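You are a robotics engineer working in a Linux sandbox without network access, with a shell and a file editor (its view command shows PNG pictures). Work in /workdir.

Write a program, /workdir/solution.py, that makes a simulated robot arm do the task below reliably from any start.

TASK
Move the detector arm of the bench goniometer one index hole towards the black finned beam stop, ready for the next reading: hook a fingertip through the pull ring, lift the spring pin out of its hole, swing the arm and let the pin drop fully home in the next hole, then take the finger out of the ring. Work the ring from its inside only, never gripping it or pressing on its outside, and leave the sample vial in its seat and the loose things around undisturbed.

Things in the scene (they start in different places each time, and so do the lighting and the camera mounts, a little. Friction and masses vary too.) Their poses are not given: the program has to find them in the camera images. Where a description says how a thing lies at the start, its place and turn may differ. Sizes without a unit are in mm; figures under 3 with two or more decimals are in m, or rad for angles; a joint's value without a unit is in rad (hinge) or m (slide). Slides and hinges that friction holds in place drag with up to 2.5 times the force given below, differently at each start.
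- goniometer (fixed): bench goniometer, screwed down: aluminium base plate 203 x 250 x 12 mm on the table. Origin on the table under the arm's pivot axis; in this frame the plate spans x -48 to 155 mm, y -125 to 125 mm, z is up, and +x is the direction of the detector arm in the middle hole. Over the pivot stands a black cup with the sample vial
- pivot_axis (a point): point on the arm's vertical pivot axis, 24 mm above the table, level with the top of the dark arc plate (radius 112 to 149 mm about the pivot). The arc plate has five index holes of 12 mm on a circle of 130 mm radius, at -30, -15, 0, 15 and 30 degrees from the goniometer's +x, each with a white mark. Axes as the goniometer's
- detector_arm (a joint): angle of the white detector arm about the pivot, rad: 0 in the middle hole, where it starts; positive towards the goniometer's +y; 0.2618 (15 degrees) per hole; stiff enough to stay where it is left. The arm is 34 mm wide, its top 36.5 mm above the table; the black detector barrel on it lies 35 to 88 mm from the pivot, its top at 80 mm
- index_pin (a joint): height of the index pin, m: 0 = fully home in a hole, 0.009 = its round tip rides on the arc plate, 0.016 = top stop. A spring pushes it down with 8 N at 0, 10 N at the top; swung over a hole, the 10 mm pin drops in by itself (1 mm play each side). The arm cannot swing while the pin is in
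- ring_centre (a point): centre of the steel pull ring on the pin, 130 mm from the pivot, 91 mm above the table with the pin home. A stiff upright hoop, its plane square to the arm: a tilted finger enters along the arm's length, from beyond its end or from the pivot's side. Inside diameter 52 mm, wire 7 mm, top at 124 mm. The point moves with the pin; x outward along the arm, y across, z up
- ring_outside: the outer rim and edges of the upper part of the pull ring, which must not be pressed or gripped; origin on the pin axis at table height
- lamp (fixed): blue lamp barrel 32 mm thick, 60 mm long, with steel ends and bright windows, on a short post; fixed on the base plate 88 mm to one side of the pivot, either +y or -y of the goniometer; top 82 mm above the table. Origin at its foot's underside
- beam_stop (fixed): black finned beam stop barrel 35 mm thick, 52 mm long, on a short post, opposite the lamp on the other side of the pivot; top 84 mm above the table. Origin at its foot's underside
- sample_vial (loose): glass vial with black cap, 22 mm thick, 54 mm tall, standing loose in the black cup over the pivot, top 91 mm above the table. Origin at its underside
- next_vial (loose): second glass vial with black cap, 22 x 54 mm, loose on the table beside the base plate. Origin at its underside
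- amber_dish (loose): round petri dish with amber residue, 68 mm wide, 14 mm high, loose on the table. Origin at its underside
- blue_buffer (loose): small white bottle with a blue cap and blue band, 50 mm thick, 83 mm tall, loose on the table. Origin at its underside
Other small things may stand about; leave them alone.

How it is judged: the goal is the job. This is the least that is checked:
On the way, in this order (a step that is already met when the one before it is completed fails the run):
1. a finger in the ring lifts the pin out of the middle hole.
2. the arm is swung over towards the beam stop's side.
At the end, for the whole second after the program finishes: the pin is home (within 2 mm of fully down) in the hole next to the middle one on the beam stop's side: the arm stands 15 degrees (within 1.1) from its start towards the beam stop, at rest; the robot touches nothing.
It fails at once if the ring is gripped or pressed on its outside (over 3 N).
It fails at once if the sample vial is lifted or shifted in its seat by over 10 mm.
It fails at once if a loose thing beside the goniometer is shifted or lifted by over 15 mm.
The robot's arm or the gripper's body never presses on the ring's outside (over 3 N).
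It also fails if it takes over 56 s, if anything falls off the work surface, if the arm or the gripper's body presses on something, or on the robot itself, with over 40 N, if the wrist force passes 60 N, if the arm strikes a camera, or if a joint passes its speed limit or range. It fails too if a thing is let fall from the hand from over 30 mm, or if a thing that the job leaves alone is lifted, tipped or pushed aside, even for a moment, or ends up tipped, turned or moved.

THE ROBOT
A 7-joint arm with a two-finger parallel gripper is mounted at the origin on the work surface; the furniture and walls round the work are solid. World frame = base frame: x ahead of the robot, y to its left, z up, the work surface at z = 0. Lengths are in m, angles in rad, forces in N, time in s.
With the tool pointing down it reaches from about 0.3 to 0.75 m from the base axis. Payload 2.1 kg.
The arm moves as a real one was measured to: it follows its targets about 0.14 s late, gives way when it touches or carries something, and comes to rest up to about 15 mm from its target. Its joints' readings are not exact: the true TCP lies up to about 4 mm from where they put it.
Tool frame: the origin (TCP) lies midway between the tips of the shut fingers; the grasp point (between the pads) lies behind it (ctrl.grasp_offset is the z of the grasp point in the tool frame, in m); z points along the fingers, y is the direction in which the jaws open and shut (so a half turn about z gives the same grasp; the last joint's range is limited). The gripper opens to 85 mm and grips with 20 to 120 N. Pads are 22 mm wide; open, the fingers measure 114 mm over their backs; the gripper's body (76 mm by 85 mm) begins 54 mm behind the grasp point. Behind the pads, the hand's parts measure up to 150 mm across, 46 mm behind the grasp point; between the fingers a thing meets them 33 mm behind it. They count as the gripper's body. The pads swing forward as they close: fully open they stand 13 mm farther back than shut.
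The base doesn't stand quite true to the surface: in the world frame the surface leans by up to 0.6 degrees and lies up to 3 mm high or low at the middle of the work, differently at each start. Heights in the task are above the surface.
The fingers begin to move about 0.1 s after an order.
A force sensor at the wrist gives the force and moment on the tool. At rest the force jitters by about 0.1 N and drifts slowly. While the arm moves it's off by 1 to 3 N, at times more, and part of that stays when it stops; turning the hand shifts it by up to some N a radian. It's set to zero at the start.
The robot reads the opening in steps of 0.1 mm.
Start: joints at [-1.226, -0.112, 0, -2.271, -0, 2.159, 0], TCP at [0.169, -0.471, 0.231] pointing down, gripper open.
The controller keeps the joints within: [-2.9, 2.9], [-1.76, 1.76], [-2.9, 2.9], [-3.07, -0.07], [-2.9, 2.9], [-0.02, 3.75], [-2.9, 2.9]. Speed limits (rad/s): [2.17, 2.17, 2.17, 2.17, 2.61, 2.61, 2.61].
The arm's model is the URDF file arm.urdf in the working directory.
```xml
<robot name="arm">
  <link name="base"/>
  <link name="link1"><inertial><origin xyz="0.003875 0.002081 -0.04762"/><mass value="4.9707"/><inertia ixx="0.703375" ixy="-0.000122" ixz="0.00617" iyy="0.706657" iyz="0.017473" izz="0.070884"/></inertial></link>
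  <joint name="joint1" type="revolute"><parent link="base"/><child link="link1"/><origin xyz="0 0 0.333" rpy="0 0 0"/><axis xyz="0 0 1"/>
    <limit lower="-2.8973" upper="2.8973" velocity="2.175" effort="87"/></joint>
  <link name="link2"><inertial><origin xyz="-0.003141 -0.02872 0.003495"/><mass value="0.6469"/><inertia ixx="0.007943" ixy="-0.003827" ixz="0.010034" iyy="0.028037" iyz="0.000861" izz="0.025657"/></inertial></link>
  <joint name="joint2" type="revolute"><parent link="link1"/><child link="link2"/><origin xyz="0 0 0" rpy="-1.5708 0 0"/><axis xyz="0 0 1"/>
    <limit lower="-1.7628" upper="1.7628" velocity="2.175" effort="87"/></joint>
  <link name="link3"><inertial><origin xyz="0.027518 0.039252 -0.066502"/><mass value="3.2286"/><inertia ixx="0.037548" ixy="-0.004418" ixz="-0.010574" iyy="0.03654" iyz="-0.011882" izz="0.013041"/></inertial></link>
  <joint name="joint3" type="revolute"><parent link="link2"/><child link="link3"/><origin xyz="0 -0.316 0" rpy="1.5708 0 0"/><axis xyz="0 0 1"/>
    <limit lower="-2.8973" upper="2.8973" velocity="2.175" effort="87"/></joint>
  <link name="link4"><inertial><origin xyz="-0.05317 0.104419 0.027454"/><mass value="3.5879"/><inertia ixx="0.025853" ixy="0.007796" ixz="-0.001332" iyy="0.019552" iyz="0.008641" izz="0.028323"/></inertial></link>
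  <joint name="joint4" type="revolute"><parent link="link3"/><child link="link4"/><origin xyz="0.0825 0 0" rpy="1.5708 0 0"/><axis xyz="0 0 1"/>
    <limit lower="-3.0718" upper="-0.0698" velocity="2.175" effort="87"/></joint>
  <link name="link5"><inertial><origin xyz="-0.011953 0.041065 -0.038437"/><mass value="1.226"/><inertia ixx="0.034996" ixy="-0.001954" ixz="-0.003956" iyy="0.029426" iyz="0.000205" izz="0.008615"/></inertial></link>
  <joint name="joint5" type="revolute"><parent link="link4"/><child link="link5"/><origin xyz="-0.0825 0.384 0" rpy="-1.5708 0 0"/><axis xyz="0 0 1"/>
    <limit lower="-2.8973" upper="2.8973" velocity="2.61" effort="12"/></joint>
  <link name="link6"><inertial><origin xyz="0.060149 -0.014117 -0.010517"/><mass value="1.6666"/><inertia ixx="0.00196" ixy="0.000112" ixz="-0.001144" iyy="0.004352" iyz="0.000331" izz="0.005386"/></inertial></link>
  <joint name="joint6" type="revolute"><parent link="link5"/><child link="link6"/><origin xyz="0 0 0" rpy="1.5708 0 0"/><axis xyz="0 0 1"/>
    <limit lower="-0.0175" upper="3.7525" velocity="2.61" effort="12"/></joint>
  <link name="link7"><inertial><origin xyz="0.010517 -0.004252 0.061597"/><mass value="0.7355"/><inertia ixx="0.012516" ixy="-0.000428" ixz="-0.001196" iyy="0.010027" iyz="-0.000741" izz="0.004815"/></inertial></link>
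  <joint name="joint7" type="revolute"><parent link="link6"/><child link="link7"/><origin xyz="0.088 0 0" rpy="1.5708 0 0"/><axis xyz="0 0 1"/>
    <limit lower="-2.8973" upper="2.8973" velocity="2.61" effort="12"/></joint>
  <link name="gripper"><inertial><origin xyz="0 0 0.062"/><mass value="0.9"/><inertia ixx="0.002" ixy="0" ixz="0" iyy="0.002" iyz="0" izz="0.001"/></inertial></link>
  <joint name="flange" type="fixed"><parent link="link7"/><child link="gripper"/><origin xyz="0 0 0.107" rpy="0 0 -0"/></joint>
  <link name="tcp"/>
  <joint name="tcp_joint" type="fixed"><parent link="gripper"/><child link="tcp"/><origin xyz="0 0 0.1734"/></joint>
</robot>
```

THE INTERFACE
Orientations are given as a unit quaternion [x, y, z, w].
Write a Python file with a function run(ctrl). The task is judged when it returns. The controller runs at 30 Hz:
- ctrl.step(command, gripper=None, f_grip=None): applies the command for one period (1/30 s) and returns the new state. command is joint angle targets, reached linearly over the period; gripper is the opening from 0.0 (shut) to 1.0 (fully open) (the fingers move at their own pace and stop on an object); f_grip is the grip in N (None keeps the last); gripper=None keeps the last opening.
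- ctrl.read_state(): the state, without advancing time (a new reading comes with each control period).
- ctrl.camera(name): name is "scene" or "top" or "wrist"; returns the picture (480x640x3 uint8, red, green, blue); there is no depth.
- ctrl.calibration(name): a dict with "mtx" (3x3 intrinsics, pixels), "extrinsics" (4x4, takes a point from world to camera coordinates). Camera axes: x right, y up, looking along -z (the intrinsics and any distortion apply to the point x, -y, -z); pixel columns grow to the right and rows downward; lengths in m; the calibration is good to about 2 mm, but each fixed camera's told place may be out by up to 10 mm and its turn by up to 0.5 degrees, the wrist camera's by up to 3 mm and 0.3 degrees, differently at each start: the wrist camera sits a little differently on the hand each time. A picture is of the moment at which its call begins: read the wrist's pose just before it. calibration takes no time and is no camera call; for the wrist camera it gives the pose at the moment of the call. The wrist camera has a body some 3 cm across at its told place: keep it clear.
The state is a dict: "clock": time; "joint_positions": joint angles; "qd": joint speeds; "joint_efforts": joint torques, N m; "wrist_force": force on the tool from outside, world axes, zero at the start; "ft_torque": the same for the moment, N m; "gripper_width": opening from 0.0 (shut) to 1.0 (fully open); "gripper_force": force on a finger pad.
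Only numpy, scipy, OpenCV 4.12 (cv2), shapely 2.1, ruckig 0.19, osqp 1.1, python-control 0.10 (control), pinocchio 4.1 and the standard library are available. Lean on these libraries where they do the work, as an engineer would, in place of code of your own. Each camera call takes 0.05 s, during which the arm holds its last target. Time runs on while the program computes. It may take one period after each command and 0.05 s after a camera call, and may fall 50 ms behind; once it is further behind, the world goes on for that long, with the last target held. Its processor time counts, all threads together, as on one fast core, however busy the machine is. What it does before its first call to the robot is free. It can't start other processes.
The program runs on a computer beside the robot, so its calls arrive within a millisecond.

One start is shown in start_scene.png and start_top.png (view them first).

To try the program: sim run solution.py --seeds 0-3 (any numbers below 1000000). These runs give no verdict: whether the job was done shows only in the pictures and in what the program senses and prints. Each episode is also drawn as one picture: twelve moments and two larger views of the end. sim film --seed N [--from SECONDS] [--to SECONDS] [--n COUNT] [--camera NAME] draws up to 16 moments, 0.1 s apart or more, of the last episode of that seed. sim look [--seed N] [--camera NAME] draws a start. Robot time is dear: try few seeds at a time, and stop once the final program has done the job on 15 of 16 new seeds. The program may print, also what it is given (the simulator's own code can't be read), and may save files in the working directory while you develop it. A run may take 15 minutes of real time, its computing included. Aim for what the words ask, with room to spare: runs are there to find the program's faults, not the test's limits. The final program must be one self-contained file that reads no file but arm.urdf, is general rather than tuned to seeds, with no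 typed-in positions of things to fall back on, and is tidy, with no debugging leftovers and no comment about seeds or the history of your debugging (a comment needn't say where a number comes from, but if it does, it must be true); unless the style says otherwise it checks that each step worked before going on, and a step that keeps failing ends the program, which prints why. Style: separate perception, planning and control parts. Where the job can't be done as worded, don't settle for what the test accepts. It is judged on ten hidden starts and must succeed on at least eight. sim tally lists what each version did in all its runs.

View /workdir/start_scene.png

View /workdir/start_top.png

```bash
cd /workdir; ls -la; sim --help; sim run --help; sim film --help; sim look --help; nproc; which python python3
```

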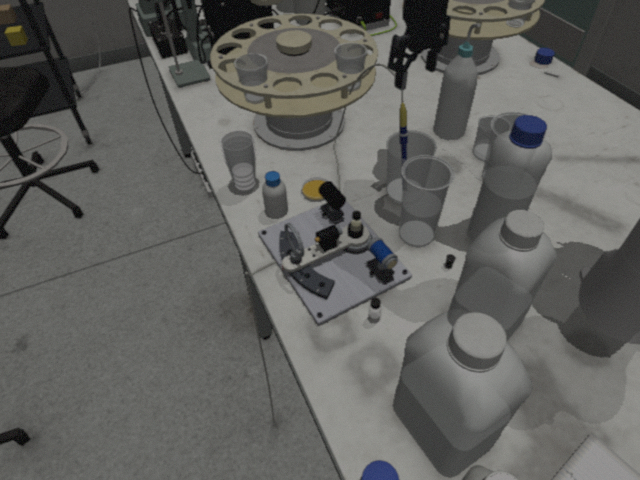

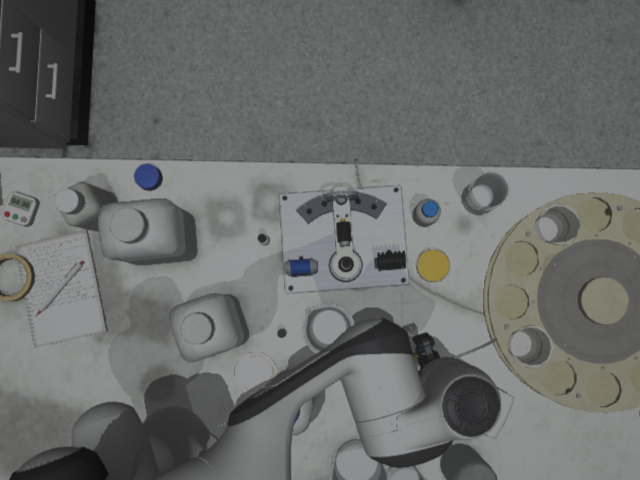

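```text
total 856
drwxr-xr-x  3 agent agent   4096 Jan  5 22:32 .
drwxr-xr-x 23 root  root    4096 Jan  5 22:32 ..
-rw-r--r--  1 agent agent   3563 Jan  1  1970 arm.urdf
drwxr-xr-x  2 agent agent   4096 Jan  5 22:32 pics
-rw-r--r--  1 agent agent 494458 Jan  1  1970 start_scene.png
-rw-r--r--  1 agent agent 363312 Jan  1  1970 start_top.png
usage: sim [-h] {run,look,film,tally} ...

positional arguments:
  {run,look,film,tally}

options:
  -h, --help            show this help message and exit
usage: sim run [-h] [--seeds SEEDS] [--film] program

positional arguments:
  program

options:
  -h, --help     show this help message and exit
  --seeds SEEDS
  --film
usage: sim film [-h] [--seed SEED] [--from START] [--to STOP] [--n N]
                [--camera CAMERA]

options:
  -h, --help       show this help message and exit
  --seed SEED
  --from START
  --to STOP
  --n N
  --camera CAMERA
usage: sim look [-h] [--seed SEED] [--camera CAMERA]

options:
  -h, --help       show this help message and exit
  --seed SEED
  --camera CAMERA
4
/bin/python
/bin/python3
```

```bash
cd /workdir; for s in 1 2 3 4; do sim look --seed $s --camera top; done; sim look --seed 1 --camera wrist; sim look --seed 1; ls pics
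```

```text
picture: /workdir/pics/look_1.png
picture: /workdir/pics/look_2.png
picture: /workdir/pics/look_3.png
picture: /workdir/pics/look_4.png
picture: /workdir/pics/look_5.png
picture: /workdir/pics/look_6.png
look_1.png
look_2.png
look_3.png
look_4.png
look_5.png
look_6.png
```

```bash
cd /workdir; python -c "
import cv2,numpy as np
I=[cv2.imread(f'pics/look_{i}.png') for i in range(1,7)]
print([i.shape for i in I])
I=[cv2.resize(i,(640,480)) for i in I]
cv2.imwrite('m.png',np.vstack([np.hstack(I[:2]),np.hstack(I[2:4]),np.hstack(I[4:])]))"
```

View /workdir/m.png

```text
[(480, 640, 3), (480, 640, 3), (480, 640, 3), (480, 640, 3), (480, 640, 3), (480, 640, 3)]
```

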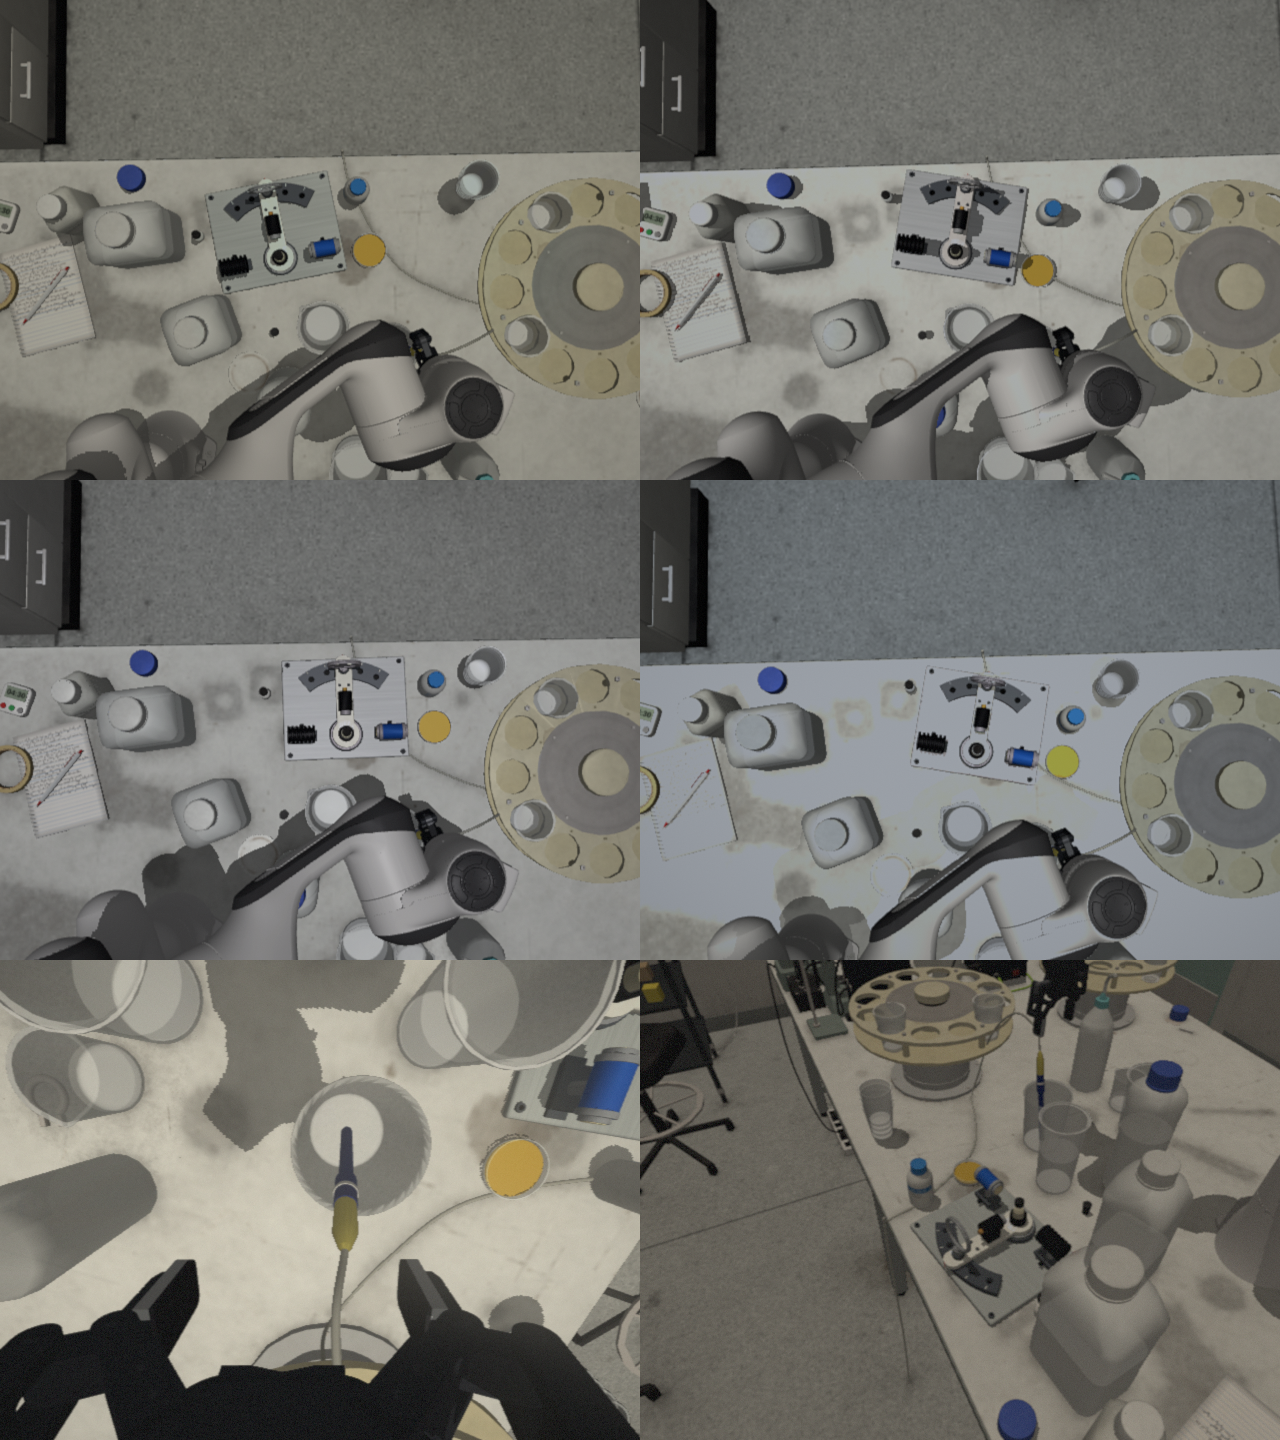

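```bash
cd /workdir; mkdir -p d; cat > p0.py <<'E'
import numpy as np, cv2, pickle, time
def run(ctrl):
    np.set_printoptions(precision=4,suppress=True)
    s=ctrl.read_state(); print(s, ctrl.grasp_offset, [a for a in dir(ctrl) if a[0]!='_'])
    D={}
    for n in ['top','scene','wrist']:
        c=ctrl.calibration(n); D[n]=(ctrl.camera(n),c); print(n,c, np.linalg.inv(c['extrinsics']))
    pickle.dump(D,open('d/p0.pkl','wb'))
E
sim run p0.py --seeds 0
```

```text
seed 0: ran (1.45 s)
  peaks (forces smoothed over 0.04 s; joint_speed as a share of its limit): {'wrist_N': 0.05, 'joint_speed': 0.0}
  printed:
    {'clock': 0.0, 'joint_positions': array([-1.226 , -0.1122,  0.    , -2.271 , -0.    ,  2.1591,  0.    ]), 'qd': array([-0.0025, -0.0013, -0.0019, -0.0002,  0.0013,  0.0045,  0.0003]), 'joint_efforts': array([ -0.0703, -26.0247,  -0.1538,  22.5166,   0.5786,   2.4862,
            -0.0046]), 'wrist_force': array([0., 0., 0.]), 'ft_torque': array([-0.0016, -0.001 , -0.0024]), 'gripper_force': 0.0, 'gripper_width': 1.0003747072599531} -0.0187 ['MotionError', 'calibration', 'camera', 'grasp_offset', 'read_state', 'step']
    top {'mtx': array([[695.2386,   0.    , 322.7181],
           [  0.    , 695.2386, 238.9234],
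           [  0.    ,   0.    ,   1.    ]]), 'extrinsics': array([[-0.0002, -1.    , -0.0041, -0.2837],
           [ 0.9954, -0.0006,  0.0955, -0.4331],
           [-0.0955, -0.0041,  0.9954, -1.3609],
           [ 0.    ,  0.    ,  0.    ,  1.    ]])} [[-0.0002  0.9954 -0.0955  0.3011]
     [-1.     -0.0006 -0.0041 -0.2895]
     [-0.0041  0.0955  0.9954  1.3949]
     [ 0.      0.      0.      1.    ]]
    scene {'mtx': array([[478.0295,   0.    , 327.7631],
           [  0.    , 478.0295, 234.4753],
           [  0.    ,   0.    ,   1.    ]]), 'extrinsics': array([[-0.8812,  0.4727, -0.0076,  0.4935],
           [-0.3453, -0.6327,  0.6931, -0.1224],
           [ 0.3228,  0.6134,  0.7208, -0.848 ],
           [ 0.    ,  0.    ,  0.    ,  1.    ]])} [[-0.8812 -0.3453  0.3228  0.6664]
     [ 0.4727 -0.6327  0.6134  0.2094]
     [-0.0076  0.6931  0.7208  0.6998]
     [ 0.      0.      0.      1.    ]]
    wrist {'mtx': array([[339.2691,   0.    , 319.0731],
           [  0.    , 339.2691, 237.5478],
           [  0.    ,   0.    ,   1.    ]]), 'extrinsics': array([[ 0.9412,  0.3379,  0.0011, -0.0068],
           [-0.3232,  0.9011, -0.2892,  0.5141],
           [-0.0987,  0.2718,  0.9573, -0.2338],
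           [ 0.    ,  0.    ,  0.    ,  1.    ]])} [[ 0.9412 -0.3232 -0.0987  0.1495]
     [ 0.3379  0.9011  0.2718 -0.3974]
     [ 0.0011 -0.2892  0.9573  0.3724]
     [ 0.      0.      0.      1.    ]]
1 run
```

```bash
cd /workdir; cat > t.py <<'E'
import pickle,numpy as np,cv2
np.set_printoptions(precision=3,suppress=True)
D=pickle.load(open('d/p0.pkl','rb'))
cv2.imwrite('m.png',np.vstack([cv2.resize(D[n][0][...,::-1],None,fx=2,fy=2,interpolation=cv2.INTER_CUBIC) for n in ['scene','top']]))
def ray(n,u,v):
    c=D[n][1];T=np.linalg.inv(c['extrinsics']);d=np.linalg.inv(c['mtx'])@[u,v,1]*[1,-1,-1];d=T[:3,:3]@d
    return T[:3,3],d/np.linalg.norm(d)
def tri(*a):
    A=0;b=0
    for x in a:
        o,d=ray(*x);M=np.eye(3)-np.outer(d,d);A=A+M;b=b+M@o
    return np.linalg.solve(A,b)
for nm,s,t in [('big',(478,333),(126,224)),('mid',(523,224),(196,328)),('blue',(529,124),(297,418)),('beaker',(425,172),(328,328)),('vial',(356,215),(346,265)),('carousel',(293,40),(604,300))]:
    print(nm,tri(('scene',*s),('top',*t)))
E
python t.py
```

View /workdir/m.png

```text
big [0.423 0.041 0.286]
mid [ 0.255 -0.068  0.264]
blue [ 0.108 -0.225  0.278]
beaker [ 0.248 -0.28   0.198]
vial [ 0.358 -0.315  0.121]
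carousel [ 0.285 -0.726  0.259]
```

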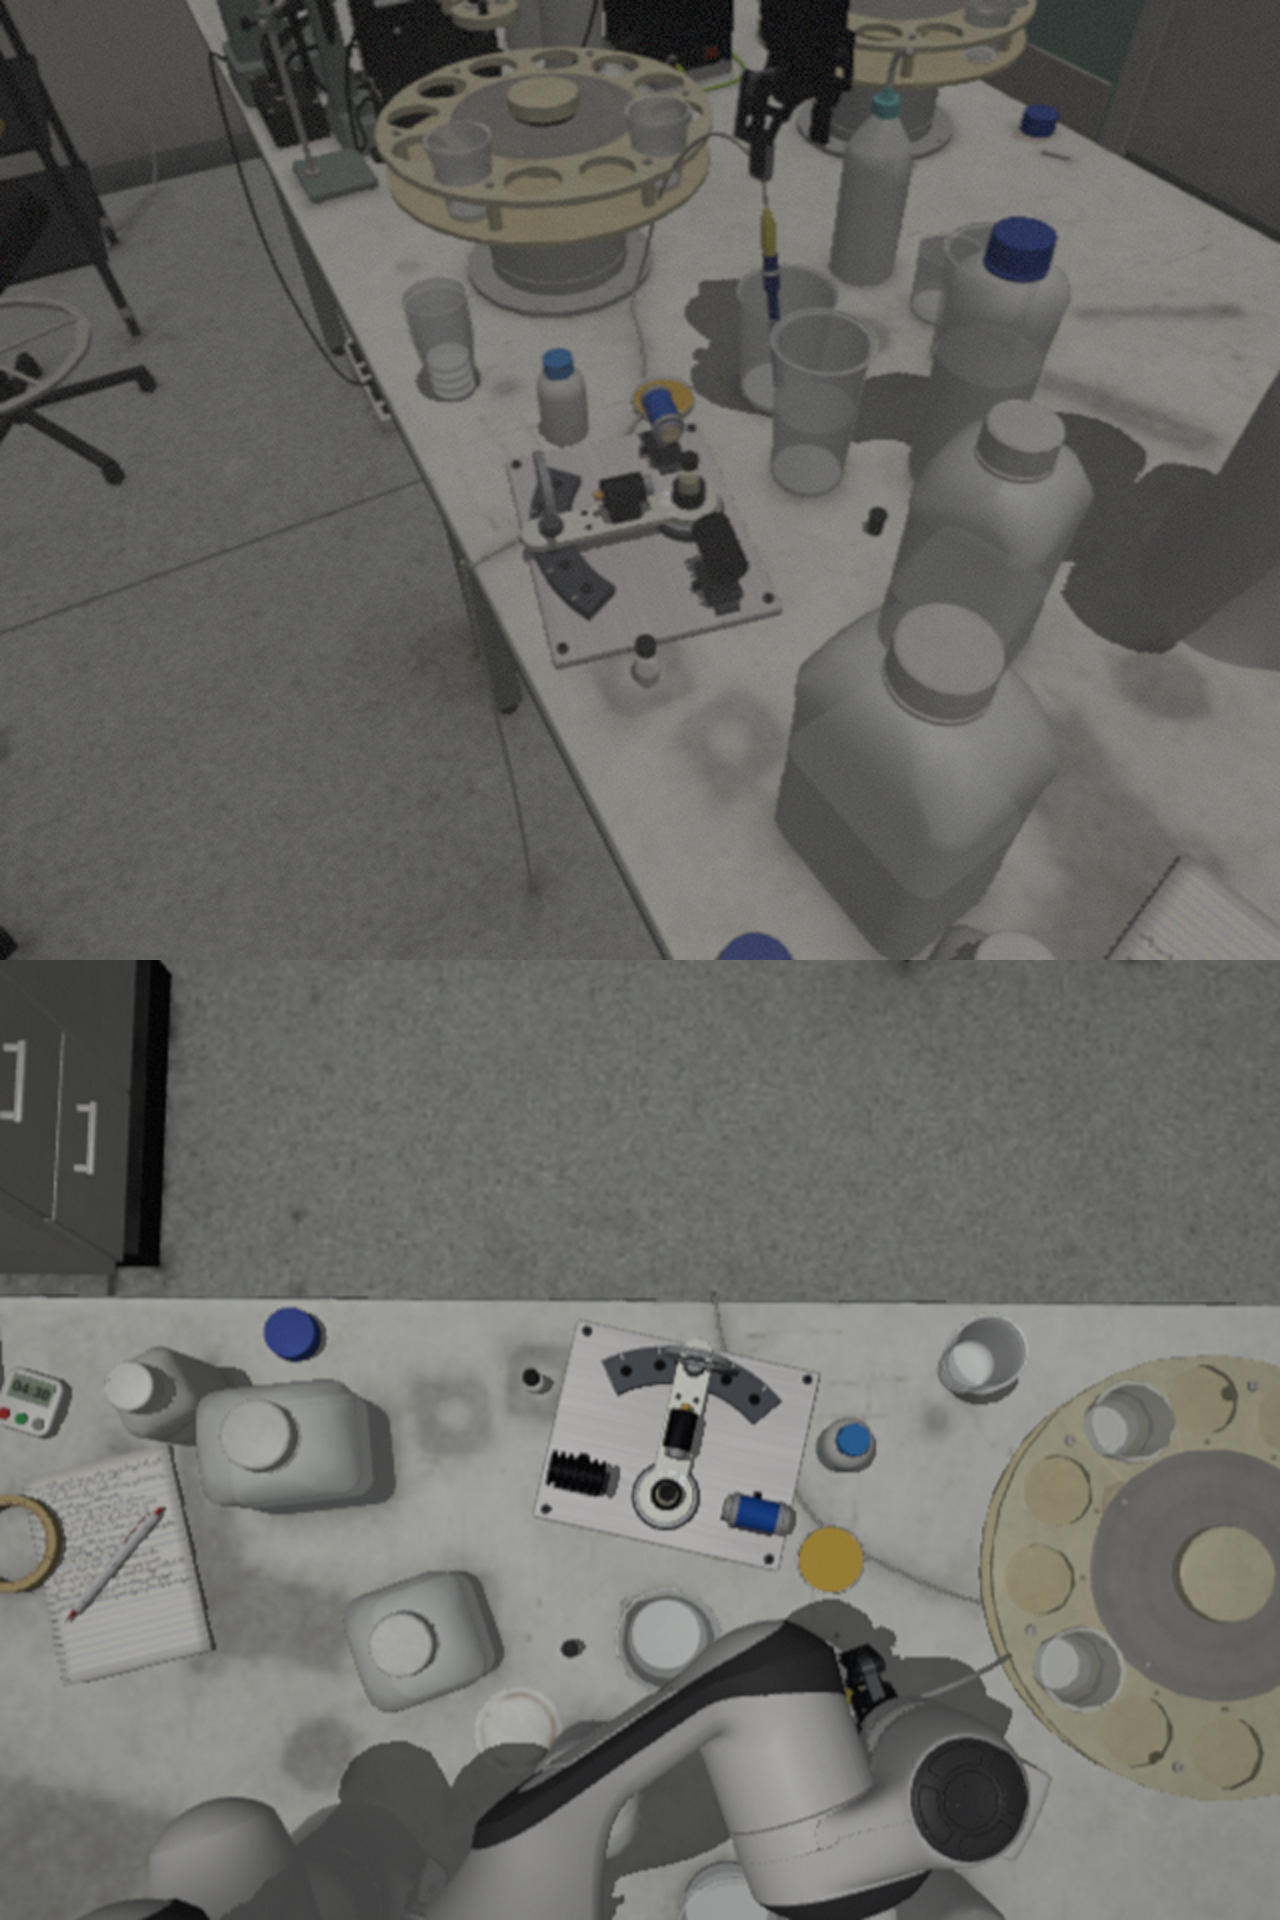

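```bash
cd /workdir; sed -i '/^for nm/,$d' t.py; cat >> t.py <<'E'
for nm,s,t in [('big',(948,648),(255,1433)),('mid',(1025,428),(401,1644)),('blue',(1022,236),(610,1815)),('beaker',(821,341),(668,1638)),('vial',(689,458),(667,1493)),('carousel',(543,92),(1228,1572))]:
    print(nm,tri(('scene',s[0]/2,s[1]/2),('top',t[0]/2,t[1]/2-480)))
import pinocchio as pin
from scipy.optimize import least_squares
m=pin.buildModelFromUrdf('arm.urdf');d=m.createData();f=m.getFrameId('tcp')
q0=np.array([-1.226, -0.112, 0, -2.271, -0, 2.159, 0])
def fk(q):
    pin.framesForwardKinematics(m,d,q);return d.oMf[f].copy()
print(np.linalg.inv(fk(q0).homogeneous)@np.linalg.inv(D['wrist'][1]['extrinsics']))
for e in [30,40,50]:
 for sg in [1,-1]:
  for y,yaw in [(-.2,.25),(-.2,-.25),(-.38,.25),(-.38,-.25)]:
    er=np.radians(e);u=np.array([np.cos(yaw),np.sin(yaw),0]);Z=np.array([0,0,1.])
    z=u*np.cos(er)-Z*np.sin(er);n=u*np.sin(er)+Z*np.cos(er)
    R=np.c_[np.cross(sg*n,z),sg*n,z];T=pin.SE3(R,np.array([.51,y,.117])+.0425*n+.028*z)
    r=least_squares(lambda q:np.r_[pin.log6(T.actInv(fk(q))).vector*100,(q-q0)*[1,1,1,1,1,1,.3]],q0,bounds=(m.lowerPositionLimit+.1,m.upperPositionLimit-.1))
    fk(r.x);print(e,sg,y,yaw,r.x,d.oMi[4].translation,d.oMi[5].translation,d.oMi[7].translation,'camside',-R[1,0].round(1))
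E
python t.py
```

```text
big [0.409 0.034 0.279]
mid [ 0.24  -0.084  0.259]
blue [ 0.102 -0.249  0.272]
beaker [ 0.24  -0.301  0.181]
vial [ 0.37  -0.302  0.1  ]
carousel [ 0.295 -0.768  0.227]
[[ 0.    -0.957 -0.289 -0.075]
 [-1.    -0.     0.001 -0.006]
 [-0.001  0.289 -0.957 -0.141]
 [ 0.     0.     0.     1.   ]]
30 1 -0.2 0.25 [-1.637  0.759  0.858 -2.491 -1.054  3.652 -1.788] [ 0.045 -0.26   0.525] [ 0.273 -0.241  0.206] [ 0.319 -0.248  0.28 ] camside -1.0
30 1 -0.2 -0.25 [-1.784  0.426  1.299 -2.606 -0.011  3.652 -2.043] [ 0.046 -0.164  0.612] [ 0.308 -0.166  0.319] [ 0.341 -0.216  0.384] camside -1.0
30 1 -0.38 0.25 [-1.702  1.124  0.985 -1.625 -2.756  3.652 -0.208] [ 0.028 -0.311  0.428] [ 0.33  -0.5    0.262] [ 0.318 -0.414  0.277] camside -1.0
30 1 -0.38 -0.25 [-1.785  0.911  1.074 -2.372 -0.099  3.652 -2.465] [ 0.013 -0.283  0.496] [ 0.309 -0.268  0.239] [ 0.32  -0.342  0.286] camside -1.0
30 -1 -0.2 0.25 [-0.866  0.159  0.353 -2.454  1.999  2.46  -1.033] [ 0.104 -0.078  0.633] [ 0.344 -0.197  0.346] [ 0.319 -0.25   0.28 ] camside 1.0
30 -1 -0.2 -0.25 [ 0.185  0.145 -0.581 -2.462  2.797  2.624 -1.27 ] [ 0.12  -0.024  0.636] [ 0.365 -0.148  0.355] [ 0.317 -0.163  0.282] camside 1.0
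30 -1 -0.38 0.25 [-1.138  0.413  0.34  -2.107  1.53   2.382 -0.807] [ 0.108 -0.168  0.591] [ 0.334 -0.362  0.335] [ 0.319 -0.429  0.28 ] camside 1.0
30 -1 -0.38 -0.25 [-0.823  0.327  0.143 -2.177  2.32   2.653 -1.082] [ 0.13  -0.123  0.606] [ 0.366 -0.302  0.348] [ 0.318 -0.332  0.281] camside 1.0
40 1 -0.2 0.25 [-1.288  0.515  0.547 -2.364 -1.351  3.652 -1.242] [ 0.102 -0.196  0.573] [ 0.304 -0.281  0.247] [ 0.349 -0.24   0.311] camside -1.0
40 1 -0.2 -0.25 [-1.187  0.295  0.765 -2.609 -0.031  3.652 -1.824] [ 0.109 -0.117  0.618] [ 0.317 -0.14   0.286] [ 0.366 -0.175  0.35 ] camside -1.0
40 1 -0.38 0.25 [-1.557  0.955  0.861 -1.623 -2.797  3.652 -0.02 ] [ 0.066 -0.288  0.472] [ 0.363 -0.481  0.301] [ 0.344 -0.395  0.302] camside -1.0
40 1 -0.38 -0.25 [-1.405  0.581  0.596 -2.287 -0.646  3.545 -1.632] [ 0.084 -0.22   0.56 ] [ 0.296 -0.32   0.245] [ 0.349 -0.339  0.312] camside -1.0
40 -1 -0.2 0.25 [-0.808  0.161  0.383 -2.397  1.83   2.666 -0.814] [ 0.109 -0.07   0.633] [ 0.374 -0.173  0.361] [ 0.349 -0.242  0.312] camside 1.0
40 -1 -0.2 -0.25 [-2.005 -0.866  1.735 -2.479  2.377  2.433 -0.2  ] [0.179 0.192 0.527] [ 0.381 -0.078  0.327] [ 0.349 -0.159  0.313] camside 1.0
40 -1 -0.38 0.25 [-1.104  0.401  0.377 -2.087  1.324  2.542 -0.587] [ 0.114 -0.159  0.594] [ 0.361 -0.343  0.35 ] [ 0.349 -0.421  0.312] camside 1.0
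40 -1 -0.38 -0.25 [-0.748  0.353  0.137 -2.095  2.048  2.861 -0.773] [ 0.144 -0.118  0.601] [ 0.403 -0.289  0.36 ] [ 0.349 -0.34   0.313] camside 1.0
50 1 -0.2 0.25 [-0.848  0.43   0.152 -2.16  -1.791  3.652 -0.61 ] [ 0.146 -0.146  0.586] [ 0.364 -0.31   0.304] [ 0.384 -0.231  0.337] camside -1.0
50 1 -0.2 -0.25 [-0.786  0.252  0.356 -2.588 -0.152  3.513 -1.632] [ 0.129 -0.089  0.62 ] [ 0.321 -0.146  0.282] [ 0.385 -0.168  0.338] camside -1.0
50 1 -0.38 0.25 [-1.725  0.716  1.054 -2.153  0.08   2.884 -2.797] [ 0.034 -0.246  0.545] [ 0.342 -0.338  0.319] [ 0.385 -0.412  0.338] camside -1.0
50 1 -0.38 -0.25 [-1.45   0.542  0.749 -2.265 -0.255  3.274 -1.945] [ 0.082 -0.206  0.573] [ 0.332 -0.301  0.285] [ 0.385 -0.348  0.338] camside -1.0
50 -1 -0.2 0.25 [-0.806  0.184  0.457 -2.365  1.498  2.833 -0.46 ] [ 0.117 -0.069  0.63 ] [ 0.394 -0.149  0.364] [ 0.385 -0.233  0.338] camside 1.0
50 -1 -0.2 -0.25 [-0.17   0.23  -0.087 -2.232  2.267  3.116 -0.688] [ 0.149 -0.033  0.622] [ 0.443 -0.115  0.375] [ 0.385 -0.17   0.34 ] camside 1.0
50 -1 -0.38 0.25 [-1.103  0.41   0.434 -2.074  0.997  2.663 -0.271] [ 0.119 -0.158  0.593] [ 0.381 -0.326  0.353] [ 0.384 -0.412  0.338] camside 1.0
50 -1 -0.38 -0.25 [-1.444  0.537  0.784 -2.272 -0.02   3.275  0.99 ] [ 0.085 -0.203  0.575] [ 0.342 -0.287  0.291] [ 0.385 -0.348  0.338] camside 1.0
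```

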